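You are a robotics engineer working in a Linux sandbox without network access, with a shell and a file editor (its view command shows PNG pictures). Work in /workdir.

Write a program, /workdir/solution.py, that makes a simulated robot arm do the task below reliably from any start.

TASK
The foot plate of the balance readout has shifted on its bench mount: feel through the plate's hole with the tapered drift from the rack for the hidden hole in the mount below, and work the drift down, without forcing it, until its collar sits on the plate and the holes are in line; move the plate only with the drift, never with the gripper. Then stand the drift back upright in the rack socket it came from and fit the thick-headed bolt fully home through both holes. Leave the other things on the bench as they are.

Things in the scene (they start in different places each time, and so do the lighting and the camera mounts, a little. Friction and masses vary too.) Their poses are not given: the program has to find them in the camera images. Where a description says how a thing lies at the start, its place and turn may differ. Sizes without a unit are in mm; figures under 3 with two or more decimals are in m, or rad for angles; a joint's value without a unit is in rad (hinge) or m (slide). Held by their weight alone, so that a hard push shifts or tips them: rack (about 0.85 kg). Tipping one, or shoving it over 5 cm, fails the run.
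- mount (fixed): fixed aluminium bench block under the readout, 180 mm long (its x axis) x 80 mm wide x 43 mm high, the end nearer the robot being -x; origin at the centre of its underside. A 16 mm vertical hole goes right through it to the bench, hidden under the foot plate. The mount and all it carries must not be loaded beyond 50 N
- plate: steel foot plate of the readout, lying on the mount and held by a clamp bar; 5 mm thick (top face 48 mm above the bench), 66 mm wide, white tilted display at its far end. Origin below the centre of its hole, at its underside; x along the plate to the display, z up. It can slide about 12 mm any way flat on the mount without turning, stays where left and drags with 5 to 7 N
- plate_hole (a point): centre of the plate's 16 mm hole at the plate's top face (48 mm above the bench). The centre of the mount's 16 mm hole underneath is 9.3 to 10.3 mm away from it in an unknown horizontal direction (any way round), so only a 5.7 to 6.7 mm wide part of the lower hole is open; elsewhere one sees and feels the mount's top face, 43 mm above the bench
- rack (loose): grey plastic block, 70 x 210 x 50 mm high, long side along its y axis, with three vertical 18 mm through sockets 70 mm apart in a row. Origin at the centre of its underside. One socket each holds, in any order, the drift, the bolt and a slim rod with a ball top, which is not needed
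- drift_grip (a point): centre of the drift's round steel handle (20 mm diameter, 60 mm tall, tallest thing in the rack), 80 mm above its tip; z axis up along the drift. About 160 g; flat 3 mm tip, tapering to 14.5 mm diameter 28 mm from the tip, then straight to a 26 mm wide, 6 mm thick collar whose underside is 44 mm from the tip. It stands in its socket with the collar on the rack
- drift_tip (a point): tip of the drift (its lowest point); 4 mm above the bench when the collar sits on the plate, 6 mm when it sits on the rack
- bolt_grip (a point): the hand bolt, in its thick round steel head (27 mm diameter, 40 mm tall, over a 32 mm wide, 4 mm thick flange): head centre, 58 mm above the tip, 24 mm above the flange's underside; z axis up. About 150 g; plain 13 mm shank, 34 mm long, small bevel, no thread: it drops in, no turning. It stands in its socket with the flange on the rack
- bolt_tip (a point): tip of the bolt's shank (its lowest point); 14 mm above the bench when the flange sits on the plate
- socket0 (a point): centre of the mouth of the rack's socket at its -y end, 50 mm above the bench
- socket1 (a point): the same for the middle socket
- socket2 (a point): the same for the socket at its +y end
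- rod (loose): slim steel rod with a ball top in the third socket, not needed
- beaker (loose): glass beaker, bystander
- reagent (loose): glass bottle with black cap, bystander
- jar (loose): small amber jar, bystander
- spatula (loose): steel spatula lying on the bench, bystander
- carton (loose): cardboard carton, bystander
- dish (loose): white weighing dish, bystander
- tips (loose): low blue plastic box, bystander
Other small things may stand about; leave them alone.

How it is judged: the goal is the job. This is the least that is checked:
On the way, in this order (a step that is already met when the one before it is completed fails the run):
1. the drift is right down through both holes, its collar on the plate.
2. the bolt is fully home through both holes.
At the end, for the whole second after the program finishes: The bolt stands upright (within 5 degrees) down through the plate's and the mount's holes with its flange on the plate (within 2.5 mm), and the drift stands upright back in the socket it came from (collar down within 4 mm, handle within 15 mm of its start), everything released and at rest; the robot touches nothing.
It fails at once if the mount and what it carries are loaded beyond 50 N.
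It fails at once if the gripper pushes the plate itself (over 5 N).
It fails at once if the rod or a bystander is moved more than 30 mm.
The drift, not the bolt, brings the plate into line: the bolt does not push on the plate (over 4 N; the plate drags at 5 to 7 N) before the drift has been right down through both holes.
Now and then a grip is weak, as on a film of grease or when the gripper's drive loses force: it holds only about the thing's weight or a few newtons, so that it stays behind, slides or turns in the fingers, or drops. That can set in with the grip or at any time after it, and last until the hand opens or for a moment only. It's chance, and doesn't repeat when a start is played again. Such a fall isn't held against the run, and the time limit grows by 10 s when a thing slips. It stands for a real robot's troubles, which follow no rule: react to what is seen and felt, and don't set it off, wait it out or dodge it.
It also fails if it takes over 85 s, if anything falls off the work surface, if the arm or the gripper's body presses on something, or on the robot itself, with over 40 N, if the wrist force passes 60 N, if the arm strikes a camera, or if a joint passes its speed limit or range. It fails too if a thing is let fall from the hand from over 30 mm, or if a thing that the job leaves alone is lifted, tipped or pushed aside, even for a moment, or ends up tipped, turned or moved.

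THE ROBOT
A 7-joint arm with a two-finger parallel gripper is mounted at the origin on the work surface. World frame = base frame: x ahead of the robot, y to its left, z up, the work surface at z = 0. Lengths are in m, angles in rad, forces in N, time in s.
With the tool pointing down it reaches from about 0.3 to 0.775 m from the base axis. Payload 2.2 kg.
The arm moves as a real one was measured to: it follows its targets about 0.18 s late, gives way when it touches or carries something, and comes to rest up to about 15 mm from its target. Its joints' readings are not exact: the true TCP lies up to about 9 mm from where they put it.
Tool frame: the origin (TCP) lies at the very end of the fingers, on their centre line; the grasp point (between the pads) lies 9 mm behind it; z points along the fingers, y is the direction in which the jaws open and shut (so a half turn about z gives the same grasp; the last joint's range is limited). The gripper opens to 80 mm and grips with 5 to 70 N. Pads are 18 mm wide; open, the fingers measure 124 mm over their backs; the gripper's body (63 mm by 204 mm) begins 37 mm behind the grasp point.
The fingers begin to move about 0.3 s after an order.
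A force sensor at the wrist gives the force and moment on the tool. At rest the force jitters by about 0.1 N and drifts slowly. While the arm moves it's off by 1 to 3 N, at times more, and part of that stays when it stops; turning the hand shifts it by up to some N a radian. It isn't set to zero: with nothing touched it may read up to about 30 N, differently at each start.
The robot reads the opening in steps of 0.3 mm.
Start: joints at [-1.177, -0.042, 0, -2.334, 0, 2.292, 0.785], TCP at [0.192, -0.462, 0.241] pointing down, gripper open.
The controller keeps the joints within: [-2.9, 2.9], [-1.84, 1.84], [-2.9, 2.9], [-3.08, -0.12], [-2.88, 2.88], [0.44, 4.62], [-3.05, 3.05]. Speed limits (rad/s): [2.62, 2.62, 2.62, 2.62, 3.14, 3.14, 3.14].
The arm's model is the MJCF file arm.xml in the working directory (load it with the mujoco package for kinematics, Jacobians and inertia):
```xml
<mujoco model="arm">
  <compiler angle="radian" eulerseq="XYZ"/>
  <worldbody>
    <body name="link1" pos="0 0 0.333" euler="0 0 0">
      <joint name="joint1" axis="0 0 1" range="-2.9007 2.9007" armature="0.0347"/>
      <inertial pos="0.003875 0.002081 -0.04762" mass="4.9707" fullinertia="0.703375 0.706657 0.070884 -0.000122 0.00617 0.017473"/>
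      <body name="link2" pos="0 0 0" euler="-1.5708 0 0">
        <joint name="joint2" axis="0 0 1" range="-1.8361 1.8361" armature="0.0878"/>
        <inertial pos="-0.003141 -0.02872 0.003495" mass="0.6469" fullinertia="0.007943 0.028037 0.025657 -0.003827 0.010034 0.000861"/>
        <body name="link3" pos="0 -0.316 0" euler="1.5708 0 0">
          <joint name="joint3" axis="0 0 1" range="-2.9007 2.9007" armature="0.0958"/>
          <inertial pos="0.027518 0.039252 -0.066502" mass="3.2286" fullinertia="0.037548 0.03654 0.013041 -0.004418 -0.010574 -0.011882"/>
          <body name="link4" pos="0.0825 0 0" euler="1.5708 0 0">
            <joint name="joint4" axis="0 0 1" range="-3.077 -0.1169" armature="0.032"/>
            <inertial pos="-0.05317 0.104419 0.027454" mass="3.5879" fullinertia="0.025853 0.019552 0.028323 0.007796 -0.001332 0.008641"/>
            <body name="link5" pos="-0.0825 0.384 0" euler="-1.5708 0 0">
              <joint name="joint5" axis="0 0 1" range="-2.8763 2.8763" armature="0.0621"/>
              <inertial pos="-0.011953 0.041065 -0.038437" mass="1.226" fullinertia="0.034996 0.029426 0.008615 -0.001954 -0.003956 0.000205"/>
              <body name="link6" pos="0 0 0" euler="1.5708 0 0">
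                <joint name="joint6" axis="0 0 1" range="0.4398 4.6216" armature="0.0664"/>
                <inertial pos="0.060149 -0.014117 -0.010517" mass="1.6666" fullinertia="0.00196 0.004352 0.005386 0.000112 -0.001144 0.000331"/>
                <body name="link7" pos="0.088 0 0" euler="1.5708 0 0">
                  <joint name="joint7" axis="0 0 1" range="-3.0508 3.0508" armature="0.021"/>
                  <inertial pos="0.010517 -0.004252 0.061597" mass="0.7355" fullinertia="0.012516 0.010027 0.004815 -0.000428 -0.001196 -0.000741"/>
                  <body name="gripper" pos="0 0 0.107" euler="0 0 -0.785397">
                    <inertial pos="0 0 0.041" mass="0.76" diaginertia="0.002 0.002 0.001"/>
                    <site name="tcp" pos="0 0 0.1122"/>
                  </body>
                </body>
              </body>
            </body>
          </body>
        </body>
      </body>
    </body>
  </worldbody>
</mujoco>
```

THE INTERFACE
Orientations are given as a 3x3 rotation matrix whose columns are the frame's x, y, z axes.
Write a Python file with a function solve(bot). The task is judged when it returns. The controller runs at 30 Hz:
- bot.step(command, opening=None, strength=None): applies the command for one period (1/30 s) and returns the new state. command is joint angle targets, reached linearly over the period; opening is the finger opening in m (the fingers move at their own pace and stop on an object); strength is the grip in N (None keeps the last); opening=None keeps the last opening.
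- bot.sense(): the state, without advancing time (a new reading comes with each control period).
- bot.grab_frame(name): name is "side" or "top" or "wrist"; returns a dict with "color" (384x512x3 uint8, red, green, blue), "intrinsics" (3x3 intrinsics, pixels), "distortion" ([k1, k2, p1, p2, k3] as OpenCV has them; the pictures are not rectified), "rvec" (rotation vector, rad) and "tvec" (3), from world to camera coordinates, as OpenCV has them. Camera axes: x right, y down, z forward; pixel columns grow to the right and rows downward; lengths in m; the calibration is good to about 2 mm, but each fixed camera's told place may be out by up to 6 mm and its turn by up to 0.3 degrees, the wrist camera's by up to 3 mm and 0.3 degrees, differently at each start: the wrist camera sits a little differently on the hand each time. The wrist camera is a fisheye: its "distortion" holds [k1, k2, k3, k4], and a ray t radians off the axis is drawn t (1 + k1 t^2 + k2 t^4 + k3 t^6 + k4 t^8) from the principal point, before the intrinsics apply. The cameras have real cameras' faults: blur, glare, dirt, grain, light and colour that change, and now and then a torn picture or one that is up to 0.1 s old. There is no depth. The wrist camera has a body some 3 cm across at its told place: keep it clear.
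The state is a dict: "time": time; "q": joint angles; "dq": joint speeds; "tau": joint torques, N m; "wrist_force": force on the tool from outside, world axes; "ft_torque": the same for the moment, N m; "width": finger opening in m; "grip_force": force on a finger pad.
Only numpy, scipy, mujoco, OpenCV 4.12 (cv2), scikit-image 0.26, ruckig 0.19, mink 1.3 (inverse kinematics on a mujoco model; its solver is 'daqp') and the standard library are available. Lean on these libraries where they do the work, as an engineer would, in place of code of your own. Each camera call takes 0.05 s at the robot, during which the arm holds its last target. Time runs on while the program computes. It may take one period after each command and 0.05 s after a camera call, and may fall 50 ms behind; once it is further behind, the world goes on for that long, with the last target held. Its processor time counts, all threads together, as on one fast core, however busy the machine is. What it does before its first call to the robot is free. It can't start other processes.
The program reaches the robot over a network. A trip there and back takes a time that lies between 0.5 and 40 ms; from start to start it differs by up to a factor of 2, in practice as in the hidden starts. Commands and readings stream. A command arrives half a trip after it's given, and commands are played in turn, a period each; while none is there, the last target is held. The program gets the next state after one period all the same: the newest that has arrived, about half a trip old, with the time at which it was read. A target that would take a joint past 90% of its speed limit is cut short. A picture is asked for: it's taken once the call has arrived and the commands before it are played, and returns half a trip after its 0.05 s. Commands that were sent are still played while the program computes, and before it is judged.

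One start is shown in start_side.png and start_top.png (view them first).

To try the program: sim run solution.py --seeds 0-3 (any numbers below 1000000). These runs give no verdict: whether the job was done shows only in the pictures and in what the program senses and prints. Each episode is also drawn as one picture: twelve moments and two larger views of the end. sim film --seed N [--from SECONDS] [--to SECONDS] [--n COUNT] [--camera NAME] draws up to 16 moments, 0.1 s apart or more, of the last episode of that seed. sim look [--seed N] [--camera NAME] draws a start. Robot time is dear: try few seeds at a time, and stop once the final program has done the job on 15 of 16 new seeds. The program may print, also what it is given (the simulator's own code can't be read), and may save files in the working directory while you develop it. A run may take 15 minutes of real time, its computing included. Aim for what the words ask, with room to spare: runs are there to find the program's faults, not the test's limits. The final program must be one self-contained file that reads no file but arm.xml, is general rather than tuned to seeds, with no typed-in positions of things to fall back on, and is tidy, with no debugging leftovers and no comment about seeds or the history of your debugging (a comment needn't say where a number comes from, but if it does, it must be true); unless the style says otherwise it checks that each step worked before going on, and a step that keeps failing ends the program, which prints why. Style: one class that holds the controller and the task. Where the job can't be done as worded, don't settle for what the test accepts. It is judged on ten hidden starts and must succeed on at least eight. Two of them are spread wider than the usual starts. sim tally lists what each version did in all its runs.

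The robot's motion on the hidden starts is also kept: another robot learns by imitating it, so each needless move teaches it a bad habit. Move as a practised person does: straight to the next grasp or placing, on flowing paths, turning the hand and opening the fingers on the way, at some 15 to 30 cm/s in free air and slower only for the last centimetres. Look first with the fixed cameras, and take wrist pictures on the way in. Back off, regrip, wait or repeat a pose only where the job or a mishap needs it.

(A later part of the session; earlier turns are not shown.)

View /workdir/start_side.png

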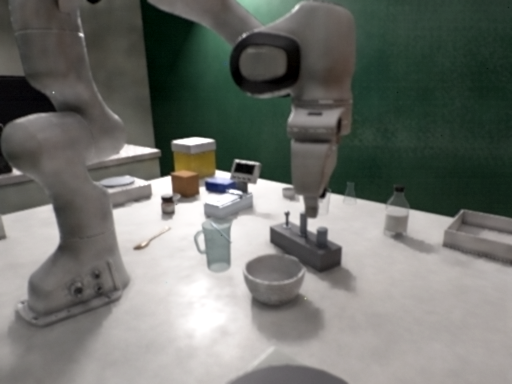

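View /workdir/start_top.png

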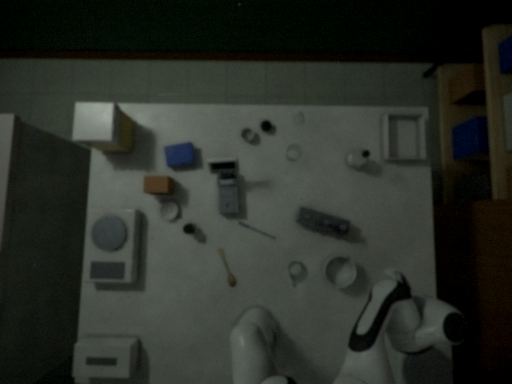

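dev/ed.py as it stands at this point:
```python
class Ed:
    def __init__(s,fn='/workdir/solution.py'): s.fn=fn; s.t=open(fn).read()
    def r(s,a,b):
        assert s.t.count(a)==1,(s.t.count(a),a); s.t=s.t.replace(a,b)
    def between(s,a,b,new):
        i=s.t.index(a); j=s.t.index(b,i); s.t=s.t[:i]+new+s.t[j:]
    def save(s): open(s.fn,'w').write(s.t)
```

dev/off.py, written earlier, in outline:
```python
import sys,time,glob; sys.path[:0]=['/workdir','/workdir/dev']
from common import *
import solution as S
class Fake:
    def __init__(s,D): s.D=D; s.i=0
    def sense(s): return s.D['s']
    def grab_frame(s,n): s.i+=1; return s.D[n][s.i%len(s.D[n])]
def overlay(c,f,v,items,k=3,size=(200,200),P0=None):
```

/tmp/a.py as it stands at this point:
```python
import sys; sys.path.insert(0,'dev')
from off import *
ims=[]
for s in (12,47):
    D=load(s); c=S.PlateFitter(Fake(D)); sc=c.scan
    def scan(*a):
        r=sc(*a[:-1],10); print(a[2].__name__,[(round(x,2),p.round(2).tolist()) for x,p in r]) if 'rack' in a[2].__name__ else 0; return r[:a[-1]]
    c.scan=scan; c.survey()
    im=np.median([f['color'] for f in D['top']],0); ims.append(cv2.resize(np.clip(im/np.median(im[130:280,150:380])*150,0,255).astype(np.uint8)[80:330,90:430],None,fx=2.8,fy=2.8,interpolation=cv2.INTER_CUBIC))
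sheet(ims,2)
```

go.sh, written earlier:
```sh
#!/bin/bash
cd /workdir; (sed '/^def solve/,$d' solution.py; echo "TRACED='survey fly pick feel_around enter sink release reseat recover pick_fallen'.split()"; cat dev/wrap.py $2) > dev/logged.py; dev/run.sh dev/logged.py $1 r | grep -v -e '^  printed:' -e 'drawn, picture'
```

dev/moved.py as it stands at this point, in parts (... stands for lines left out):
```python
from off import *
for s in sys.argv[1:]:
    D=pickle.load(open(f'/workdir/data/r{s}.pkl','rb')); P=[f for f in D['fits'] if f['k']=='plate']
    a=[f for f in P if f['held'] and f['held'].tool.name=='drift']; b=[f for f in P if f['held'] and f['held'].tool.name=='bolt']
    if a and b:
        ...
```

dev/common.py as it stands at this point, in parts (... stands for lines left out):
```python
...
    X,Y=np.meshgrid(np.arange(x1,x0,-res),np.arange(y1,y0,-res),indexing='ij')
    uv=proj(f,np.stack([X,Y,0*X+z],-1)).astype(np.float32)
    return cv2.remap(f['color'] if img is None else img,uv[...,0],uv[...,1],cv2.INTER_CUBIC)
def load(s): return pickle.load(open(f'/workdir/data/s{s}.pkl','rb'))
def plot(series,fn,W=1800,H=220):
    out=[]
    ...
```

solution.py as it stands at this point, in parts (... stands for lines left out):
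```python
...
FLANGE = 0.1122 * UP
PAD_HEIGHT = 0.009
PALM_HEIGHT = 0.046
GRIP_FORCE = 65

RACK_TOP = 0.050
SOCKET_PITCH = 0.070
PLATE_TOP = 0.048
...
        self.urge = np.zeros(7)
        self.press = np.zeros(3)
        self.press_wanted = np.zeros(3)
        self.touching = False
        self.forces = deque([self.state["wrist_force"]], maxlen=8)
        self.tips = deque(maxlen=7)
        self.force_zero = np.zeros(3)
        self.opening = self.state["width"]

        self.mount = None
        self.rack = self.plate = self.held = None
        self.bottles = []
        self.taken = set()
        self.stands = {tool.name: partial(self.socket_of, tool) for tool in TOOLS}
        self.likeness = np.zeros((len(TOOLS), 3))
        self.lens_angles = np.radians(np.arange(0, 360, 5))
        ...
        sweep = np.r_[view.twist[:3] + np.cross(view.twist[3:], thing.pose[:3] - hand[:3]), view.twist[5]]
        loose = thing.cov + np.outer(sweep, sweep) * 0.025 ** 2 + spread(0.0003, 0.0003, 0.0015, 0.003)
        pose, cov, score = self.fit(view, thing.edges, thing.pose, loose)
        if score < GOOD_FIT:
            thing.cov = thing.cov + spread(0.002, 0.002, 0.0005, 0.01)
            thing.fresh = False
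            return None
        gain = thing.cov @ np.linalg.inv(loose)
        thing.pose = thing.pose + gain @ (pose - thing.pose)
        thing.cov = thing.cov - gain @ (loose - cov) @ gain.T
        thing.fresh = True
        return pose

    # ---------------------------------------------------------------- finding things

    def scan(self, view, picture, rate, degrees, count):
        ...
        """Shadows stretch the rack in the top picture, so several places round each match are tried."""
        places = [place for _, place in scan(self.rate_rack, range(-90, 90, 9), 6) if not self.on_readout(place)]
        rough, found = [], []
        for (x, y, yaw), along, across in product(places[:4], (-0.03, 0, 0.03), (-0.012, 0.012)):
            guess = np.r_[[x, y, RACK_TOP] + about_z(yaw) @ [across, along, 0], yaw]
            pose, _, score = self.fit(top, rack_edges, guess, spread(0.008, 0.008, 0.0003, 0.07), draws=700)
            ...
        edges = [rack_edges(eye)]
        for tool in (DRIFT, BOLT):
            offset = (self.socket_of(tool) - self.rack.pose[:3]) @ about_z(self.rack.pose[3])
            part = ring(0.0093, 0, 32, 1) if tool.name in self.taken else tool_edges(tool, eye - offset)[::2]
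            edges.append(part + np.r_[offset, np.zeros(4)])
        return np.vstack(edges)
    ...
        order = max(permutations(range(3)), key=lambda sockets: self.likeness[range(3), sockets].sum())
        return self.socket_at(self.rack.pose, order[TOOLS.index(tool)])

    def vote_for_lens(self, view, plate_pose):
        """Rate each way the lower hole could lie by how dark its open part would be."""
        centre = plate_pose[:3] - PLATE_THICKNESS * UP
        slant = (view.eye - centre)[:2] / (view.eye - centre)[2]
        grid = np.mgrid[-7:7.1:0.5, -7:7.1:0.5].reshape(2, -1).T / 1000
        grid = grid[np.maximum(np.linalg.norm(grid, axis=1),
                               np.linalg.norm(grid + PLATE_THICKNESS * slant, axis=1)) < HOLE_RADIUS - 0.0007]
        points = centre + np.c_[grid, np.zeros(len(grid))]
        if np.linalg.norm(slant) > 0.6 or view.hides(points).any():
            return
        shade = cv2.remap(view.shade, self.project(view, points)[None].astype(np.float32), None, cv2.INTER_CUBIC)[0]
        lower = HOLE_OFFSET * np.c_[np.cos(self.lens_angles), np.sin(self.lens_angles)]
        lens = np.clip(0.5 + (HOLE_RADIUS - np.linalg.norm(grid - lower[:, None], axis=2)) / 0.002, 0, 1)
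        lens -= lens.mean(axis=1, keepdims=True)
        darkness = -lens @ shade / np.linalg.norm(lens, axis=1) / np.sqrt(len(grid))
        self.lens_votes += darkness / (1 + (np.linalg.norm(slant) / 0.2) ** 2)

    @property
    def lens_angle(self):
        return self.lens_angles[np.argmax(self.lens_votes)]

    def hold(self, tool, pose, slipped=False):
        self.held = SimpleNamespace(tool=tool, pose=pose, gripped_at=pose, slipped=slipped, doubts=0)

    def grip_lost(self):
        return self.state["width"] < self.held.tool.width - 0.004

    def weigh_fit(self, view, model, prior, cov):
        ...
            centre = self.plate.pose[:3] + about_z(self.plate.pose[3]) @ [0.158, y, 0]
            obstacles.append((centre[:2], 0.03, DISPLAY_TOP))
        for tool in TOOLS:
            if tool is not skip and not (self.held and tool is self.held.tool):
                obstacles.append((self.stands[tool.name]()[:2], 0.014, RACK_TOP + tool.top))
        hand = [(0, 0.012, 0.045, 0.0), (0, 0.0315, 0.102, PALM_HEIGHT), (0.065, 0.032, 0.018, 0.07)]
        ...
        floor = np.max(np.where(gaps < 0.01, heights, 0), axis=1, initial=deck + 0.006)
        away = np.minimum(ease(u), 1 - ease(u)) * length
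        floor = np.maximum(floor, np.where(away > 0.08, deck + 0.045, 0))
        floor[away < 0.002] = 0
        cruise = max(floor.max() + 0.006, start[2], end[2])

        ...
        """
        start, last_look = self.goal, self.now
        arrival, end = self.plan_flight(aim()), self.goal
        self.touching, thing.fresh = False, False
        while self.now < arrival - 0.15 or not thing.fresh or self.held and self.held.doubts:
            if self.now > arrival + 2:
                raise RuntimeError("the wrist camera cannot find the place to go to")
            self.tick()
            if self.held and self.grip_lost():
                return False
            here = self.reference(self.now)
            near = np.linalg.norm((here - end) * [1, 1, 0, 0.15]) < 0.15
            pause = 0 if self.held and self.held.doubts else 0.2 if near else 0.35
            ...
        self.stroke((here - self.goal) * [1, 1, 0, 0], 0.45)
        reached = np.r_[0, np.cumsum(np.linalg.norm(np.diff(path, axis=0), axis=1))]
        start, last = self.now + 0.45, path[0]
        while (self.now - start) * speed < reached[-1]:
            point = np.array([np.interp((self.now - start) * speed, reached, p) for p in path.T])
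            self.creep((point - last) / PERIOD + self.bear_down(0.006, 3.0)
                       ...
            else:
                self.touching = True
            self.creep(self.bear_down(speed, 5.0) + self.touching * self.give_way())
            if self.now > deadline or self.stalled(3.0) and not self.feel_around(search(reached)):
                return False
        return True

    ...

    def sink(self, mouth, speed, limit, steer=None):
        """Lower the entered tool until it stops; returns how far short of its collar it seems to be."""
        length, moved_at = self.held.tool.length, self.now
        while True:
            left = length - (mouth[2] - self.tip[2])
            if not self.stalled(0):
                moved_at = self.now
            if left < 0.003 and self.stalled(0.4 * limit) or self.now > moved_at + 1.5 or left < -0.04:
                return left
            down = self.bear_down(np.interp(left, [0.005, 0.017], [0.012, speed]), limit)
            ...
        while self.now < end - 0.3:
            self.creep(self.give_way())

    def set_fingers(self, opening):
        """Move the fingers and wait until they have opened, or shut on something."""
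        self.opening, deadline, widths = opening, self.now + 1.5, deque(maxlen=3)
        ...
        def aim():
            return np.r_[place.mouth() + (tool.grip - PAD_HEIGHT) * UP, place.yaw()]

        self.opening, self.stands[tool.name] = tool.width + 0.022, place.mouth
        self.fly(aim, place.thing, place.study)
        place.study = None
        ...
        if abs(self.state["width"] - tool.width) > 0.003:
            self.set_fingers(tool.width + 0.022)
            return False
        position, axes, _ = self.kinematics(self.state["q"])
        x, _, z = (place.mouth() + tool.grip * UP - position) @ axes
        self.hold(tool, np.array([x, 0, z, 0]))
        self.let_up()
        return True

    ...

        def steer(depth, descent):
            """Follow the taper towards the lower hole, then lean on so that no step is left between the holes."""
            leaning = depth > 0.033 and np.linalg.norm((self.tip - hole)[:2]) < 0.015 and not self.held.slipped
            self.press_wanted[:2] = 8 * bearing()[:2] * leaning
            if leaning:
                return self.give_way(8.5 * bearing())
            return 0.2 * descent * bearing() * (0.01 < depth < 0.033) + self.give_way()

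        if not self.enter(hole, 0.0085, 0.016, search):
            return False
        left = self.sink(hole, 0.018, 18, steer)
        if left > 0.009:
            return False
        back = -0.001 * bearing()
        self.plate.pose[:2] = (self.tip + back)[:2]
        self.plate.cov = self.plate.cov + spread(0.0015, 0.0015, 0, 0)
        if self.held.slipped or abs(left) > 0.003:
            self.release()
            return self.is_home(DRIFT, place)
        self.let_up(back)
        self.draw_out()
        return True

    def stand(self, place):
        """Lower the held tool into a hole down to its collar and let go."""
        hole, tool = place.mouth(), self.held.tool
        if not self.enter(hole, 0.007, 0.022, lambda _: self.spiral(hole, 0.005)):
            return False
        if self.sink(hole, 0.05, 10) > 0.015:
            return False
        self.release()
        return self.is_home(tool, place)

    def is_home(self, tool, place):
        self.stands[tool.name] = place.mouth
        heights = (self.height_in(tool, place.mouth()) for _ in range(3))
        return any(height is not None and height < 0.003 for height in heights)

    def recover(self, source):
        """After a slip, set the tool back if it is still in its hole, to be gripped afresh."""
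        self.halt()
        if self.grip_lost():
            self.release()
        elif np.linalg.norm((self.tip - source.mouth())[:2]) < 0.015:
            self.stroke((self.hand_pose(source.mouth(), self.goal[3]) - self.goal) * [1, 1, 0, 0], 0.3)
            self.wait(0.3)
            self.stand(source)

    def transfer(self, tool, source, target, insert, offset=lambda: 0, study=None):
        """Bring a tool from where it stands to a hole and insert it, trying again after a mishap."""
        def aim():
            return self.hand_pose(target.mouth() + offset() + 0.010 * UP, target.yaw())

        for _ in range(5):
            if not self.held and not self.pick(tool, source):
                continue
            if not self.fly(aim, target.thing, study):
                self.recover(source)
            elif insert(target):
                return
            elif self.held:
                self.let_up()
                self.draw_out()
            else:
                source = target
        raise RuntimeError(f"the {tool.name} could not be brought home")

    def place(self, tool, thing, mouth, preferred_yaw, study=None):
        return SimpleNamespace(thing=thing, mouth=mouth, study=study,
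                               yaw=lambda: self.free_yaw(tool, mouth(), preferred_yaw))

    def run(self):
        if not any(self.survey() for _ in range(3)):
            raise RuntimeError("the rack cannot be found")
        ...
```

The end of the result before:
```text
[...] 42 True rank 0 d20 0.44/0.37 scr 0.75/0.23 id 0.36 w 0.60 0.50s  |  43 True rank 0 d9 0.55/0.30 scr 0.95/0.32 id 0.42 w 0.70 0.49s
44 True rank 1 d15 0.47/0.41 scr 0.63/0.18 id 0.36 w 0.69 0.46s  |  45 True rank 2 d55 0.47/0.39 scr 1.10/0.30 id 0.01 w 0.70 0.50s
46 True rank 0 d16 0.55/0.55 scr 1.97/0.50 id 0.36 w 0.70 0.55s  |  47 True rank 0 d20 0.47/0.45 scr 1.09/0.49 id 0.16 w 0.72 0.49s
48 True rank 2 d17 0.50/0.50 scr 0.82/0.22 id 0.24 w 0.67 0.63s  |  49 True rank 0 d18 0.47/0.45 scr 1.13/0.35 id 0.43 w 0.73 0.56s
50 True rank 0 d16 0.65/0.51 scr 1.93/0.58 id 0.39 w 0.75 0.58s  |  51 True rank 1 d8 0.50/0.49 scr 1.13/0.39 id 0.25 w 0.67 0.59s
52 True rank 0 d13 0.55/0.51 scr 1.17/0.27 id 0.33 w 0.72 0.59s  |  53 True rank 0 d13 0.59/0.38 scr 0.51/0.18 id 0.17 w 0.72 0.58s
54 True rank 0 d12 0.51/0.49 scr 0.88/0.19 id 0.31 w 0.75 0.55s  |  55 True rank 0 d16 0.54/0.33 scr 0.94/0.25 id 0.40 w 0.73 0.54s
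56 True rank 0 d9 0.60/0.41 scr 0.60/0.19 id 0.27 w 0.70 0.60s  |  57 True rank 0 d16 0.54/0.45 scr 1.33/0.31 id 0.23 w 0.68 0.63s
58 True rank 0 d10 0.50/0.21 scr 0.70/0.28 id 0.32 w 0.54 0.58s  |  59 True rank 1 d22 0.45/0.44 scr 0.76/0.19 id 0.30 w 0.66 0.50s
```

```bash
cd /workdir; python - <<'E'
import sys; sys.path.insert(0,'dev')
from ed import Ed
e=Ed()
e.r("product(places[:4], (-0.03, 0, 0.03), (-0.012, 0.012))","product(places[:4], (-0.05, -0.025, 0, 0.025, 0.05), (-0.012, 0.012))")
e.r("        self.taken = set()\n","")
e.r("part = ring(0.0093, 0, 32, 1) if tool.name in self.taken else tool_edges(tool, eye - offset)[::2]","""stand = self.stands[tool.name]
            at_home = stand and np.allclose(stand(), self.socket_of(tool))
            part = tool_edges(tool, eye - offset)[::2] if at_home else ring(0.0093, 0, 32, 1)""")
e.r("if tool is not skip and not (self.held and tool is self.held.tool):","if tool is not skip and self.stands[tool.name]:")
e.r("slipped=slipped, doubts=0)\n","slipped=slipped, doubts=0)\n        self.stands[tool.name] = None\n")
e.between("        if score < GOOD_FIT:\n            thing.cov","    # ------",'''        if score < GOOD_FIT:
            pose, cov, score = self.fit(view, thing.edges, thing.pose, loose + spread(0.012, 0.012, 0, 0.04), 6000)
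            if score < GOOD_FIT + 0.1:
                return None
            thing.cov, loose = (c + spread(0.012, 0.012, 0, 0.04) for c in (thing.cov, loose))
        gain = thing.cov @ np.linalg.inv(loose)
        thing.pose = thing.pose + gain @ (pose - thing.pose)
        thing.cov = thing.cov - gain @ (loose - cov) @ gain.T
        return pose

''')
e.r('''        self.touching, thing.fresh = False, False
        while self.now < arrival - 0.15 or not thing.fresh or self.held and self.held.doubts:''','''        self.touching = False
        while self.now < arrival - 0.15 or np.trace(thing.cov[:2, :2]) > 0.0012 ** 2 or self.held and self.held.doubts:''')
e.r("< 0.015 and not self.held.slipped","< 0.018 and not self.held.slipped")
e.save()
E
dev/go.sh 12,45,47,24,60-67 | grep -v -e '^ *left -\?0\.[0-9] .*\]  $' -e 'height [a-z]* -\?0\.'; python dev/moved.py 12 45 47 24 60 61 62 63 64 65 66 67
```

```text
seed 12: ran (25.37 s, 0.68 s of it while the program computed)
  peaks : {'wrist_N': 11.59, 'joint_speed': 0.54}
    left 0.2 F [-3.7  8.1  7.6] off [  3.5 -12.3] lens 305 felt 286 
    DONE
    survey@0.2 fly@3.2 pick@3.9 fly@6.5 enter@7.9 fly@13.5 enter@14.4 release@16.2 fly@17.6 pick@18.3 fly@20.5 enter@21.5 release@23.0
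seed 45: ran (26.85 s, 0.84 s of it while the program computed)
  peaks : {'wrist_N': 12.81, 'joint_speed': 0.65}
    left 0.6 F [-9.9 -1.9  7.3] off [11.8  2.9] lens 135 felt 13 
    DONE
    survey@0.2 fly@3.8 pick@4.5 fly@6.3 feel_around@10.4 enter@10.5 fly@15.3 enter@16.2 release@17.9 fly@19.3 pick@20.0 fly@21.9 enter@22.8 release@24.4
seed 47: ran (27.73 s, 0.62 s of it while the program computed)
  peaks : {'wrist_N': 11.07, 'joint_speed': 0.46}
    left -0.9 F [ 7.6 -3.7  7.5] off [-11.1   4.5] lens 140 felt 158 
    DONE
    survey@0.2 fly@4.1 pick@4.8 fly@7.8 enter@9.2 fly@15.2 enter@16.2 release@18.1 fly@19.5 pick@20.1 fly@22.8 enter@23.7 release@25.3
seed 24: ran (23.46 s, 0.64 s of it while the program computed)
  peaks : {'wrist_N': 13.72, 'joint_speed': 0.47}
    left 0.1 F [-10.8  -2.    8.8] off [11.1  2.7] lens 29 felt 13 
    DONE
    survey@0.2 fly@3.2 pick@3.9 fly@5.8 enter@7.1 fly@11.7 enter@12.7 release@14.4 fly@15.8 pick@16.5 fly@18.6 enter@19.5 release@21.1
seed 60: ran (24.07 s, 0.72 s of it while the program computed)
  peaks : {'wrist_N': 10.95, 'joint_speed': 0.4}
    left -0.4 F [ 6.5 -4.7  7.6] off [-10.4   4.7] lens 145 felt 155 
    DONE
    survey@0.2 fly@3.6 pick@4.2 fly@6.3 enter@7.6 fly@12.5 enter@13.5 release@15.3 fly@16.7 pick@17.4 fly@19.1 enter@20.0 release@21.7
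seed 61: ran (27.52 s, 0.57 s of it while the program computed)
  peaks : {'wrist_N': 12.74, 'joint_speed': 0.55}
    left -0.5 F [-10.4   2.3   8.6] off [11.5 -4.9] lens 345 felt 337 
    DONE
    survey@0.2 fly@3.5 pick@4.2 fly@7.4 enter@8.8 fly@14.9 enter@15.8 release@17.7 fly@19.1 pick@19.8 fly@22.5 enter@23.5 release@25.1
seed 62: ran (28.36 s, 0.8 s of it while the program computed)
  peaks : {'wrist_N': 11.09, 'joint_speed': 0.67}
    left 0.2 F [-4.2 -8.1  7.6] off [ 4.5 11. ] lens 70 felt 67 
    DONE
    survey@0.2 fly@4.1 pick@4.7 fly@7.7 enter@9.1 fly@15.0 enter@15.9 release@17.7 fly@19.4 pick@20.1 fly@23.4 enter@24.3 release@26.0
seed 63: ran (27.84 s, 0.76 s of it while the program computed)
  peaks : {'wrist_N': 12.55, 'joint_speed': 0.54}
    left 0.0 F [-1.1  8.3  8.8] off [ -2.3 -12.7] lens 239 felt 259 
    DONE
    survey@0.2 fly@3.6 pick@4.3 fly@7.2 feel_around@9.1 enter@9.3 fly@14.9 enter@15.9 release@17.6 fly@19.0 pick@19.7 fly@22.9 enter@23.9 release@25.4
seed 64: ran (24.47 s, 0.51 s of it while the program computed)
  peaks : {'wrist_N': 11.57, 'joint_speed': 0.51}
    left -0.7 F [ 2.  -8.2  8.7] off [-4.7  8.6] lens 110 felt 118 
    DONE
    survey@0.2 fly@3.7 pick@4.3 fly@6.3 enter@7.6 fly@12.5 enter@13.4 release@15.2 fly@16.6 pick@17.3 fly@19.6 enter@20.5 release@22.1
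seed 65: ran (26.39 s, 0.65 s of it while the program computed)
  peaks : {'wrist_N': 10.47, 'joint_speed': 0.34}
    left -0.9 F [ 7.8 -2.3  8.3] off [-10.5   3.5] lens 145 felt 161 
    left -1.6 F [-1.2 -0.2  4.1] off [0.4 0.1]  
    DONE
    survey@0.2 fly@3.3 pick@4.0 fly@7.0 enter@8.3 fly@14.2 enter@15.1 release@16.9 fly@18.5 pick@19.2 fly@21.3 enter@22.2 release@24.0
seed 66: ran (29.66 s, 0.83 s of it while the program computed)
  peaks : {'wrist_N': 15.94, 'joint_speed': 0.57}
    left -0.3 F [-10.2   0.2  10.9] off [11.4 -1.5] lens 355 felt 352 
    DONE
    survey@0.2 fly@4.4 pick@5.1 fly@8.8 enter@10.2 fly@16.8 enter@17.7 release@19.6 fly@21.2 pick@21.9 fly@24.8 enter@25.7 release@27.2
seed 67: ran (25.35 s, 0.67 s of it while the program computed)
  peaks : {'wrist_N': 12.42, 'joint_speed': 0.54}
    left -0.0 F [-9.4 -3.1  8.1] off [10.5  4.5] lens 25 felt 23 
    DONE
    survey@0.2 fly@3.4 pick@4.0 fly@6.6 enter@7.9 fly@13.5 enter@14.4 release@16.2 fly@17.9 pick@18.6 fly@20.4 enter@21.4 release@22.9
12 run

12 moved 10.9 at 288, lens err 17 min scores {'rack': np.float64(0.61), 'plate': np.float64(0.73)}
45 moved 9.5 at 13, lens err 122 min scores {'rack': np.float64(0.39), 'plate': np.float64(0.58)}
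47 moved 10.3 at 160, lens err -20 min scores {'rack': np.float64(0.5), 'plate': np.float64(0.57)}
24 moved 9.3 at 13, lens err 17 min scores {'rack': np.float64(0.5), 'plate': np.float64(0.68)}
60 moved 9.5 at 155, lens err -10 min scores {'rack': np.float64(0.48), 'plate': np.float64(0.63)}
61 moved 10.8 at 341, lens err 4 min scores {'rack': np.float64(0.57), 'plate': np.float64(0.71)}
62 moved 10.5 at 68, lens err 2 min scores {'rack': np.float64(0.5), 'plate': np.float64(0.7)}
63 moved 9.6 at 261, lens err -21 min scores {'rack': np.float64(0.57), 'plate': np.float64(0.71)}
64 moved 7.7 at 116, lens err -6 min scores {'rack': np.float64(0.5), 'plate': np.float64(0.64)}
65 moved 9.6 at 160, lens err -15 min scores {'rack': np.float64(0.5), 'plate': np.float64(0.66)}
66 moved 9.5 at 2, lens err -7 min scores {'rack': np.float64(0.38), 'plate': np.float64(0.57)}
67 moved 10.1 at 23, lens err 2 min scores {'rack': np.float64(0.49), 'plate': np.float64(0.63)}
```

```bash
cd /workdir; cat > dev/lens.py <<'E'
from off import *
import glob,re
data=[]
for fn in sorted(glob.glob('/workdir/data/r*.pkl')):
    s=int(re.findall(r'\d+',fn)[-1]); D=pickle.load(open(fn,'rb')); P=[f for f in D['fits'] if f['k']=='plate' and f['held']]
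    a=[f for f in P if f['held'].tool.name=='drift']; b=[f for f in P if f['held'].tool.name=='bolt']
    if not(a and b): continue
    t1=[e for e in D['ev'] if e[0]=='enter'][0][1]+.01; v=b[-1]['pose']-a[-1]['pose']; ang=np.arctan2(v[1],v[0]); c=S.PlateFitter(Fake({'s':D['frames'][0][1]})); c.mount=D['mount']; V=[]
    for f in a:
        if f['t']>t1 or f['seen'] is None: continue
        _,st,fr=D['frames'][f['i']]; c.bot=Fake({'s':st,'wrist':[fr]}); c.state=st; c.held=f['held']; v=c.wrist_view()
        p,_,sc=c.fit(v,S.plate_edges,f['seen'],S.spread(.005,.005,.001,.01)); cen=p[:3]-[0,0,.005]; g=np.mgrid[-10:10.1:.5,-10:10.1:.5].reshape(2,-1).T/1e3; pts=cen+np.c_[g,0*g[:,0]]
        V.append(dict(sh=cv2.remap(v.shade,c.project(v,pts)[None].astype(np.float32),None,cv2.INTER_CUBIC)[0],hid=v.hides(pts),sl=(v.eye-cen)[:2]/(v.eye-cen)[2],sp=np.linalg.norm(v.twist[:3]),h=(v.eye-cen)[2]))
    data.append((s,ang,V))
pickle.dump(data,open('/tmp/lens.pkl','wb')); ims=[]
for s,ang,V in data:
    row=[]
    for v in V[-4:]:
        im=np.exp(v['sh']).reshape(41,41)[::-1,::-1]; im=cv2.cvtColor(cv2.resize(np.clip(im/np.percentile(im,80)*200,0,255).astype(np.uint8),(123,123),interpolation=cv2.INTER_CUBIC),8)
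        cv2.circle(im,(int(61-np.sin(ang)*58.8),int(61-np.cos(ang)*58.8)),48,(255,0,0)); cv2.putText(im,'%d %.2f'%(s,np.linalg.norm(v['sl'])),(0,10),0,.35,(0,0,255)); row.append(im)
    ims+=row+[row[0]*0]*(4-len(row))
sheet(ims,16)
E
python dev/lens.py; python - <<'E'
import pickle,numpy as np,sys
sys.path.insert(0,'/workdir')
for s in [12,45,47,24,60,61,62,63,64,65,66,67]:
    D=pickle.load(open(f'data/r{s}.pkl','rb')); G=[f for f in D['fits'] if f['k']=='grip' and f['held'].tool.name=='drift']; t=[e for e in D['ev'] if e[0]=='enter'][0][1]
    print(s,([f for f in G if f['t']<t+.1][-1]['held'].pose*1e3).round(1),(G[-1]['held'].pose*1e3).round(1),sum(f['held'].doubts for f in D['fits'] if f['k']=='grip'))
E
```

View /tmp/w.png

```text
12 [-0.6  0.   9.3 -1. ] [-0.6  0.2  9.3 -0.2] 0
45 [-0.   0.1  9.3  0.5] [-0.1  0.1  9.3  1.6] 0
47 [-0.1  0.1  9.5 -0.3] [-0.3  0.   9.6  0.4] 0
24 [-0.4  0.3  9.2 -0.3] [-0.4  0.2  9.2  0.6] 0
60 [-0.1 -0.   9.4  0.5] [0.  0.  9.4 0.1] 0
61 [ 0.   0.1  9.3 -0.2] [-0.1  0.1  9.3  0. ] 0
62 [-0.2  0.1  9.4  0.4] [-0.3  0.1  9.4  0.1] 0
63 [-0.4 -0.1  9.4  0.1] [-0.4 -0.   9.4 -0.3] 0
64 [-0.6 -0.   9.5  0.8] [-0.5  0.1  9.5  0.4] 0
65 [-0.1 -0.   9.5  0.4] [-0.3 -0.   9.5  1.4] 0
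66 [-0.6  0.2  9.4  2.1] [-0.6  0.2  9.4  1.7] 0
67 [-0.5 -0.   9.4  0.4] [-0.4 -0.   9.3  0.1] 0
```

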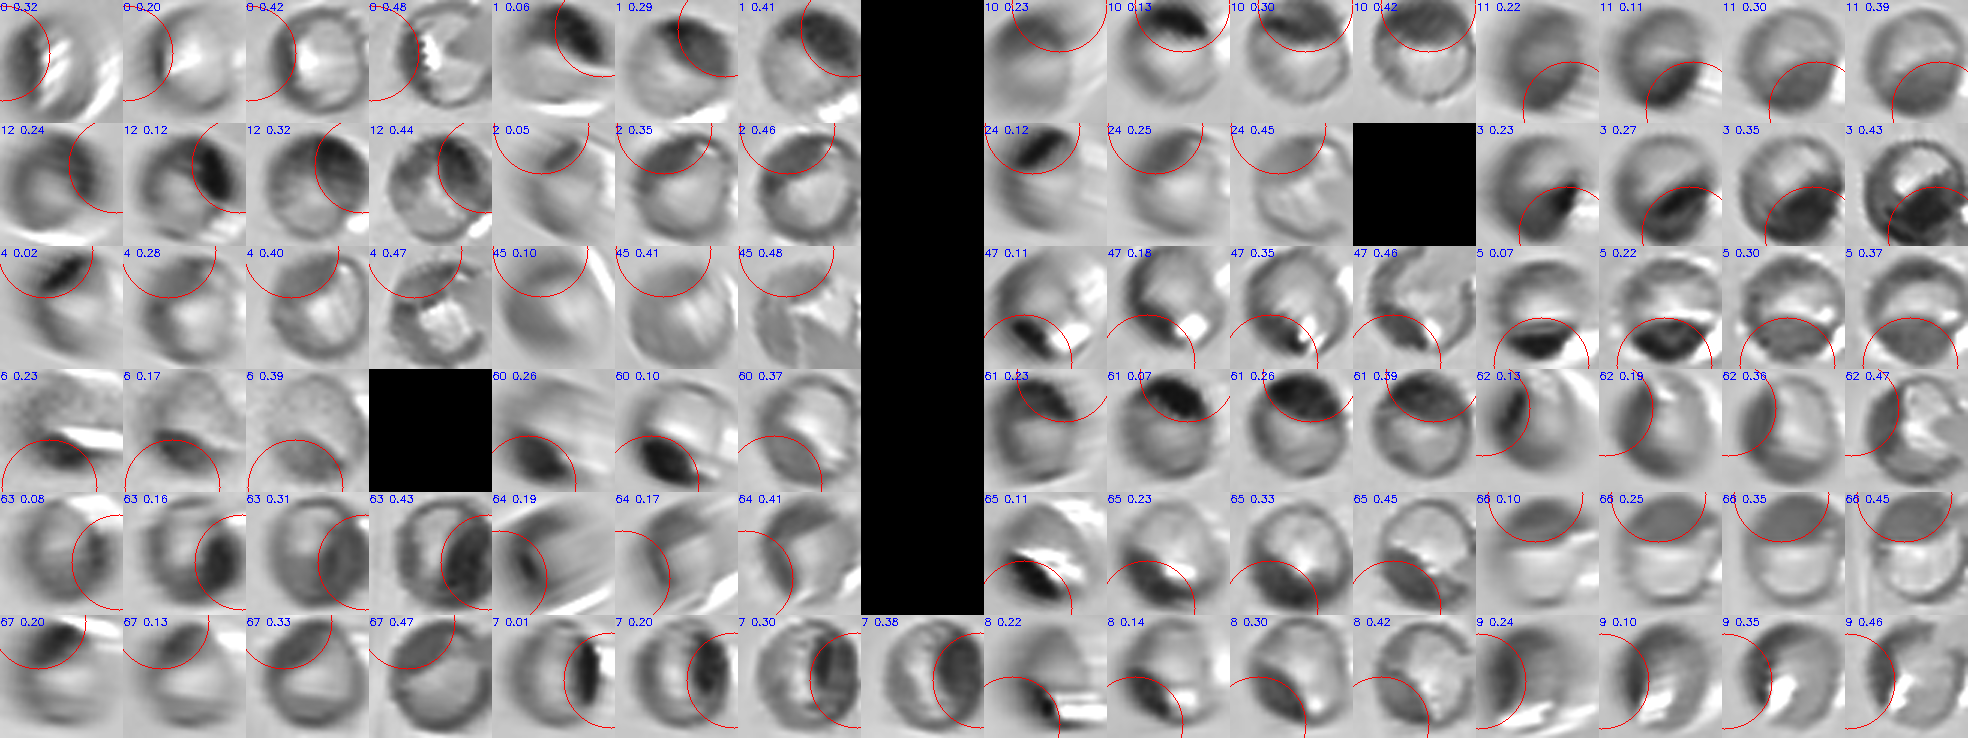

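```bash
cd /workdir; cat > /tmp/a.py <<'E'
import pickle,numpy as np,itertools
data=pickle.load(open('/tmp/lens.pkl','rb')); g=np.mgrid[-10:10.1:.5,-10:10.1:.5].reshape(2,-1).T/1e3; A=np.radians(np.arange(0,360,5)); low=.0098*np.c_[np.cos(A),np.sin(A)]
dist=np.linalg.norm(g-low[:,None],axis=2); out=[]
for band,R,sl0,sp0,rad in itertools.product([.0015,.002,.003,.005,.02],[.0065,.0073,.008],[.2,9],[.1,9],[.0075,.008,.0085]):
    E=[]
    for s,ang,V in data:
        vote=0
        for v in V:
            n=np.linalg.norm(v['sl']); k=(np.maximum(np.linalg.norm(g,axis=1),np.linalg.norm(g+.005*v['sl'],axis=1))<R)&~v['hid']
            if n>.6 or k.sum()<150: continue
            dd=rad-dist[:,k]; w=np.exp(-.5*(dd/band)**2); m=np.clip(dd/.001,-1,1); m=w*(m-(w*m).sum(1,keepdims=True)/w.sum(1,keepdims=True))
            vote=vote-m@v['sh'][k]/np.linalg.norm(m,axis=1)/(1+(n/sl0)**2)/(1+(v['sp']/sp0)**2)
        E.append((np.degrees(A[np.argmax(vote)]-ang)+180)%360-180)
    out.append((np.sqrt(np.mean(np.minimum(np.abs(E),45)**2)),band,R,sl0,sp0,rad,np.round(E).astype(int).tolist()))
for o in sorted(out)[:14]: print('%.1f'%o[0],*o[1:])
E
python /tmp/a.py
```

```text
9.5 0.002 0.008 9 0.1 0.008 [2, 23, 15, -5, 7, 9, 7, 4, -5, -13, -20, 5, 6, -5, -1, 2, -11, 4, -10, -7, 7, 9, -1, -10]
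9.8 0.0015 0.008 9 0.1 0.008 [-3, 23, 15, 0, 7, 9, 7, 4, -5, -13, -20, 5, 6, -5, -1, -3, -11, 4, -15, -7, 7, 9, -1, -10]
10.3 0.002 0.008 9 0.1 0.0075 [-8, 23, 10, -5, 7, 4, 2, 14, -5, -18, -15, 10, 11, 0, -1, -8, -11, 9, -10, -12, 2, 14, 4, -5]
10.5 0.0015 0.0073 9 0.1 0.0085 [2, 18, 20, -5, 7, 14, 7, 4, 5, -8, -25, 0, 1, -10, -1, 7, -11, -1, -15, -7, 7, 4, -6, -15]
10.5 0.0015 0.008 9 0.1 0.0075 [-8, 23, 10, 0, 7, 4, 2, 14, -5, -18, -15, 10, 11, 0, -1, -8, -11, 14, -10, -12, 2, 14, 4, -5]
10.7 0.0015 0.008 9 0.1 0.0085 [7, 23, 20, 0, 2, 19, 7, 4, 5, -8, -20, 0, 1, -10, -1, 7, -11, -1, -15, -7, 7, 4, -6, -15]
10.9 0.0015 0.008 0.2 0.1 0.0075 [-3, 23, 10, 0, 7, 4, 2, 14, -5, -18, -15, 10, 16, -5, -1, -8, -11, 14, -15, -12, 2, 14, -1, 0]
11.0 0.0015 0.0073 0.2 0.1 0.0075 [-3, 23, 10, 0, 7, -1, -3, 9, -5, -18, -15, 10, 16, -5, -1, -8, -11, 14, -15, -17, 2, 14, -1, -5]
11.2 0.002 0.0073 9 0.1 0.008 [2, 23, 15, -5, 7, 9, 2, 9, -25, -13, -20, 5, 6, -5, -1, 2, -11, 9, -15, -7, 7, 9, -1, -10]
11.2 0.0015 0.008 9 9 0.0075 [-3, 23, 10, 0, 7, 4, 2, 14, -5, -18, -15, 10, 16, -5, -1, -8, -11, 14, -15, -17, 2, 14, 4, -5]
11.3 0.002 0.0073 9 0.1 0.0085 [7, 23, 20, -5, 12, 14, 7, 4, 5, -8, -25, 0, 1, -10, -1, 7, -11, -1, -15, -7, 7, 9, -6, -15]
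11.4 0.0015 0.0065 9 0.1 0.008 [2, 23, 15, 0, 7, 9, -8, 9, -25, -13, -20, 5, 6, 0, -1, -3, -11, 9, -15, -12, 2, 9, -6, -10]
11.4 0.002 0.008 9 0.1 0.0085 [7, 23, 20, -5, 7, 19, 7, 4, 5, -8, -25, 0, 1, -10, -1, 7, -11, -1, -15, -7, 7, 9, -6, -15]
11.6 0.002 0.0065 9 0.1 0.0085 [7, 18, 25, -5, 17, 9, 2, 4, -5, -8, -25, 0, 1, -5, -1, 7, -11, -1, -15, -7, 7, 9, -11, -20]
```

```bash
cd /workdir; python - <<'E'
import sys; sys.path.insert(0,'dev')
from ed import Ed
e=Ed()
e.between("    def vote_for_lens(","    @property\n    def lens_angle",'''    def vote_for_lens(self, view, plate_pose):
        """Rate each way the lower hole could lie by the step to dark across its rim, seen through the plate."""
        centre = plate_pose[:3] - PLATE_THICKNESS * UP
        slant = (view.eye - centre) / (view.eye - centre)[2] - UP
        grid = np.mgrid[-8:8.1:0.5, -8:8.1:0.5, 0:1].reshape(3, -1).T / 1000
        farthest = np.linalg.norm([grid, grid + PLATE_THICKNESS * slant], axis=2).max(axis=0)
        grid = grid[(farthest < HOLE_RADIUS) & ~view.hides(centre + grid)]
        if np.linalg.norm(slant) > 0.6 or len(grid) < 150:
            return
        pixels = self.project(view, centre + grid)[None].astype(np.float32)
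        shade = cv2.remap(view.shade, pixels, None, cv2.INTER_CUBIC)[0]
        lower = HOLE_OFFSET * np.array([heading(angle) for angle in self.lens_angles])
        inside = HOLE_RADIUS - np.linalg.norm(grid - lower[:, None], axis=2)
        band, step = np.exp(-0.5 * (inside / 0.002) ** 2), np.clip(inside / 0.001, -1, 1)
        pattern = band * (step - np.average(step, axis=1, weights=band, keepdims=True))
        sharpness = 1 / (1 + (np.linalg.norm(view.twist[:3]) / 0.1) ** 2)
        self.lens_votes -= sharpness * pattern @ shade / np.linalg.norm(pattern, axis=1)

''')
e.r("floor[away < 0.002] = 0","floor[away < (0.002 if self.held else 0.004)] = 0")
e.between("    def fly(","            if self.held and self.grip_lost():\n                return False\n            here",'''    def fly(self, aim, thing, study=None, early=0.15):
        """Go to the pose aim(), correcting it from wrist pictures of a thing on the way in.

        Returns a little early, so that the next step runs on from this one. False if the held
        tool is lost, or slips before it has left the place it was taken from.
        """
        start, last_look = self.goal, self.now
        arrival, end = self.plan_flight(aim()), self.goal
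        self.touching = False
        while self.now < arrival - early or np.trace(thing.cov[:2, :2]) > 0.0012 ** 2 or self.held and self.held.doubts:
            if self.now > arrival + 2:
                raise RuntimeError("the wrist camera cannot find the place to go to")
            self.tick()
            if np.linalg.norm(self.force) > 25:
                self.halt()
                self.let_up()
                self.wait(0.4)
                raise RuntimeError("the hand has run into something")
''')
e.r("            if self.held and self.grip_lost():\n                return False\n            here","            if self.grip_lost():\n                return False\n            here")
e.r('return self.state["width"] < self.held.tool.width - 0.004','return self.held is not None and self.state["width"] < self.held.tool.width - 0.004')
e.r('''        self.force_zero = np.zeros(3)''','''        self.force_zero = self.state["wrist_force"]''')
e.r("            if self.now > deadline or self.stalled(3.0) and not self.feel_around(search(reached)):\n                return False","            if self.now > deadline or self.grip_lost():\n                return False\n            if self.stalled(3.0) and not self.feel_around(search(reached)):\n                return False")
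e.r("        while (self.now - start) * speed < reached[-1]:","        while (self.now - start) * speed < reached[-1] and not self.grip_lost():")
e.r("            if left < 0.003 and self.stalled(0.4 * limit) or self.now > moved_at + 1.5 or left < -0.04:","            seated = left < 0.003 and self.stalled(0.4 * limit)\n            if seated or self.now > moved_at + 1.5 or left < -0.04 or self.grip_lost():")
e.between("    def set_fingers(","    # ------",'''    def shut_fingers(self):
        self.opening, deadline, widths = 0.0, self.now + 1.5, deque([np.inf], maxlen=3)
        while self.now < deadline and not (self.state["grip_force"] > 2 and np.ptp(widths) < 0.0004):
            self.tick()
            widths.append(self.state["width"])

    def open_fingers(self, tool):
        self.opening, deadline = tool.width + FINGER_ROOM, self.now + 1.5
        while self.now < deadline and self.state["width"] < tool.width + 0.008:
            self.tick()

    def release(self, place):
        """Let go of the tool, which is then taken to stand at a place."""
        tool = self.held.tool
        self.let_up()
        self.open_fingers(tool)
        self.held, self.touching, self.stands[tool.name] = None, False, place.mouth

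''')
e.r("GRIP_FORCE = 65\n","GRIP_FORCE = 65\nFINGER_ROOM = 0.022\n")
e.between("        self.opening, self.stands[tool.name] = tool.width","        position, axes, _ = self.kinematics(self.state[\"q\"])\n        x, _, z",'''        self.opening = tool.width + FINGER_ROOM
        self.fly(aim, place.thing, place.study, early=0.3)
        place.study = None
        self.shut_fingers()
        if abs(self.state["width"] - tool.width) > 0.003:
            self.open_fingers(tool)
            return False
''')
e.r("        self.hold(tool, np.array([x, 0, z, 0]))\n        self.let_up()","        self.hold(tool, np.array([x, 0, z, 0]))\n        self.let_up()")
e.r("8 * bearing()[:2] * leaning","9.5 * bearing()[:2] * leaning"); e.r("8.5 * bearing()","10 * bearing()")
e.between("        if not self.enter(hole, 0.0085","    def place(",'''        if not self.enter(hole, 0.0085, 0.016, search):
            return False
        for _ in range(3):
            left = self.sink(hole, 0.018, 18, steer)
            if left > 0.009:
                return False
            self.plate.pose[:2] = (hole + HOLE_OFFSET * bearing())[:2]
            self.plate.cov = self.plate.cov + spread(0.0015, 0.0015, 0, 0)
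            if abs(left) < 0.003 and not self.held.slipped:
                self.let_up(-0.002 * bearing())
                self.draw_out()
                return True
            self.release(place)
            if not self.pick(DRIFT, place):
                break
        return False

    def stand(self, place):
        """Lower the held tool into a hole down to its collar and let go."""
        hole, tool = place.mouth(), self.held.tool
        if not self.enter(hole, 0.007, 0.022, lambda _: self.spiral(hole, 0.005)):
            return False
        if self.sink(hole, 0.05, 10) > 0.015:
            return False
        self.release(place)
        return self.is_home(tool, place)

    def is_home(self, tool, place):
        heights = (self.height_in(tool, place.mouth()) for _ in range(3))
        return any(height is not None and height < 0.0025 for height in heights)

    def set_back(self, source):
        """Stand a tool that slid in the fingers back in its hole, to be gripped afresh."""
        self.stroke((self.hand_pose(source.mouth(), self.goal[3]) - self.goal) * [1, 1, 0, 0], 0.3)
        self.wait(0.3)
        self.stand(source)

    def transfer(self, tool, source, target, insert, offset=lambda: 0, study=None):
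        """Bring a tool from where it stands to a hole and insert it, trying again after a mishap."""
        def aim():
            return self.hand_pose(target.mouth() + offset() + 0.010 * UP, target.yaw())

        for _ in range(5):
            if not self.held and not any(self.pick(tool, source) for _ in range(2)):
                raise RuntimeError(f"the {tool.name} does not stand where it should; it may have fallen")
            arrived = self.fly(aim, target.thing, study)
            if arrived and insert(target):
                return
            self.halt()
            if self.grip_lost():
                source = min(source, target, key=lambda place: np.linalg.norm((place.mouth() - self.tip)[:2]))
                self.release(source)
                if source is target and self.is_home(tool, target):
                    return
            elif not arrived:
                self.set_back(source)
            elif self.held:
                self.let_up()
                self.draw_out()
            else:
                source = target
        raise RuntimeError(f"the {tool.name} will not go home")

''')
e.r('''        length, moved_at = self.held.tool.length, self.now
''','''        length, moved_at, self.touching = self.held.tool.length, self.now, True
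''')
e.save()
E
sed -i 's/reseat recover pick_fallen/set_back/' dev/go.sh
cat > dev/inject.py <<'E'

# development only: grip faults injected between the program and the robot
_step=Tap.step
def step(s,c,opening,strength):
    st=s.b.sense(); ctl=Dev.me; h=ctl.held
    if not hasattr(s,'mode'): s.mode=MODES[int(abs(s.frames[0][2]['tvec'][0])*1e8%1e6)]; s.n=0; s.done=False; print('MODE',s.mode)
    name,trig,act,dur=s.mode; ent=sum(e[0]=='enter' for e in ctl.ev)
    if not s.done and s.n==0 and h and h.tool.name==name and eval(trig,dict(z=ctl.tip[2],ent=ent,v=np.linalg.norm(ctl.tips[-1][:2]-ctl.tips[-2][:2])*30,vz=(ctl.tips[-1][2]-ctl.tips[-2][2])*30)): s.n=dur; print('inject at',st['time'])
    if s.n>0:
        s.n-=1; s.done=True
        if opening>0: s.n=0
        elif act=='weak': strength=5
        else: opening=h.tool.width+act if h else opening
    return _step(s,c,opening,strength)
Tap.step=step
_init=Dev.__init__
def init(s,b): Dev.me=s; _init(s,b)
Dev.__init__=init
E
cat > dev/modes.py <<'E'
import pickle,sys
M=eval(sys.argv[1]); key=lambda s:int(abs(pickle.load(open(f'/workdir/data/s{s}.pkl','rb'))['top'][0]['tvec'][0])*1e8%1e6)
open('/tmp/modes.py','w').write('\nMODES=%r\n'%{key(s):m for s,m in M.items()}+open('/workdir/dev/inject.py').read())
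E
python dev/modes.py "{13:('drift','True','weak',999),14:('drift','v>.1',.0,3),15:('drift','ent==1 and z<.012',.001,42),16:('bolt','True',.001,7),17:('bolt','ent==2 and z<.08 and vz<-.05',.002,25),18:('drift','ent==1 and v>.15',.0,2)}"; dev/go.sh 13-18 /tmp/modes.py
```

```text
seed 13: ran (15.22 s, 0.76 s of it while the program computed)
  peaks : {'wrist_N': 10.15, 'joint_speed': 0.49}
    MODE ('drift', 'True', 'weak', 999)
    inject at 3.8333
    left -0.7 F [-1.5 -0.8  9.3] off [-9.7 -3. ] lens 195 felt 197 SLIPPED
    STOPPED the wrist camera cannot find the place to go to
    survey@0.2 fly@3.2 pick@3.8 fly@6.1 feel_around@8.1 enter@8.2 release@11.2
seed 14: ran (14.92 s, 0.74 s of it while the program computed)
  peaks : {'wrist_N': 7.04, 'joint_speed': 0.53}
    MODE ('drift', 'v>.1', 0.0, 3)
    inject at 5.05
    left -1.6 F [-1.5 -1.4  8.5] off [3.6 6.9] lens 59 felt 62 SLIPPED
    STOPPED the wrist camera cannot find the place to go to
    survey@0.2 fly@3.6 pick@4.3 fly@6.5 enter@7.9 release@10.9
seed 15: ran (15.65 s, 0.67 s of it while the program computed)
  peaks : {'wrist_N': 11.03, 'joint_speed': 0.53}
    MODE ('drift', 'ent==1 and z<.012', 0.001, 42)
    inject at 9.4583
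    left -8.3 F [-2.8  0.7  9.6] off [10.9 -0.3] lens 14 felt 358 SLIPPED
    STOPPED the wrist camera cannot find the place to go to
    survey@0.2 fly@2.9 pick@3.5 fly@6.6 enter@7.9 release@11.6
seed 16: ran (29.17 s, 0.72 s of it while the program computed)
  peaks : {'wrist_N': 15.37, 'joint_speed': 0.45}
    MODE ('bolt', 'True', 0.001, 7)
    left -0.2 F [-11.2  -6.2   9.2] off [8.9 5.7] lens 35 felt 32 
    left -0.2 F [-0.3  0.5  4.3] off [ 0.5 -0. ]  
    height drift -0.0 [0.67 0.66 0.62 0.33]
    inject at 18.9917
    left -0.0 F [-0.7 -0.1  4.6] off [0.4 0.2]  
    height bolt 0.0 [0.59 0.61 0.25 0.25]
    DONE
    survey@0.2 fly@3.8 pick@4.5 fly@7.2 enter@8.6 fly@14.3 enter@15.3 release@17.1 fly@18.3 pick@19.0 fly!FAIL@19.6 release@20.6 fly@21.3 pick@22.0 fly@24.3 enter@25.2 release@26.8
seed 17: ran (26.32 s, 0.68 s of it while the program computed)
  peaks : {'wrist_N': 12.24, 'joint_speed': 0.42}
    MODE ('bolt', 'ent==2 and z<.08 and vz<-.05', 0.002, 25)
    left -0.5 F [-0.5 10.1  7.2] off [ -2.9 -14. ] lens 250 felt 258 
    left -0.4 F [-1.3  0.6  4.5] off [ 0.5 -0.1]  
    height drift 0.0 [0.59 0.59 0.53 0.24]
    inject at 16.8167
    height bolt None [0.16 0.16 0.19 0.2 ]
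    height bolt None [0.16 0.16 0.2  0.2 ]
    height bolt None [0.18 0.17 0.2  0.2 ]
    STOPPED the bolt does not stand where it should; it may have fallen
    survey@0.2 fly@3.5 pick@4.2 fly@5.9 enter@7.2 fly@11.9 enter@12.9 release@14.7 fly@16.1 pick@16.8 fly!FAIL@18.2 release@19.2 fly@20.1 pick!FAIL@22.3 fly@22.7 pick!FAIL@24.9
seed 18: ran (31.43 s, 0.68 s of it while the program computed)
  peaks : {'wrist_N': 12.9, 'joint_speed': 0.54}
    MODE ('drift', 'ent==1 and v>.15', 0.0, 2)
    left -0.3 F [ 9.7 -3.2  8.5] off [-11.1   3.5] lens 29 felt 162 
    inject at 15.8083
    left 0.5 F [-0.5  0.1  4.3] off [ 0.4 -0.4]  SLIPPED
    height drift -0.1 [0.51 0.46 0.46 0.32]
    left -0.2 F [-0.5 -0.2  4.3] off [0.8 0.2]  
    height bolt 0.2 [0.59 0.59 0.46 0.19]
    DONE
    survey@0.2 fly@3.1 pick@3.8 fly@6.3 feel_around@11.8 enter@11.9 fly@17.4 enter@18.3 release@19.9 fly@21.4 pick@22.0 fly!FAIL@22.5 release@23.5 fly@24.1 pick@24.8 fly@26.6 enter@27.6 release@29.0
6 run
```

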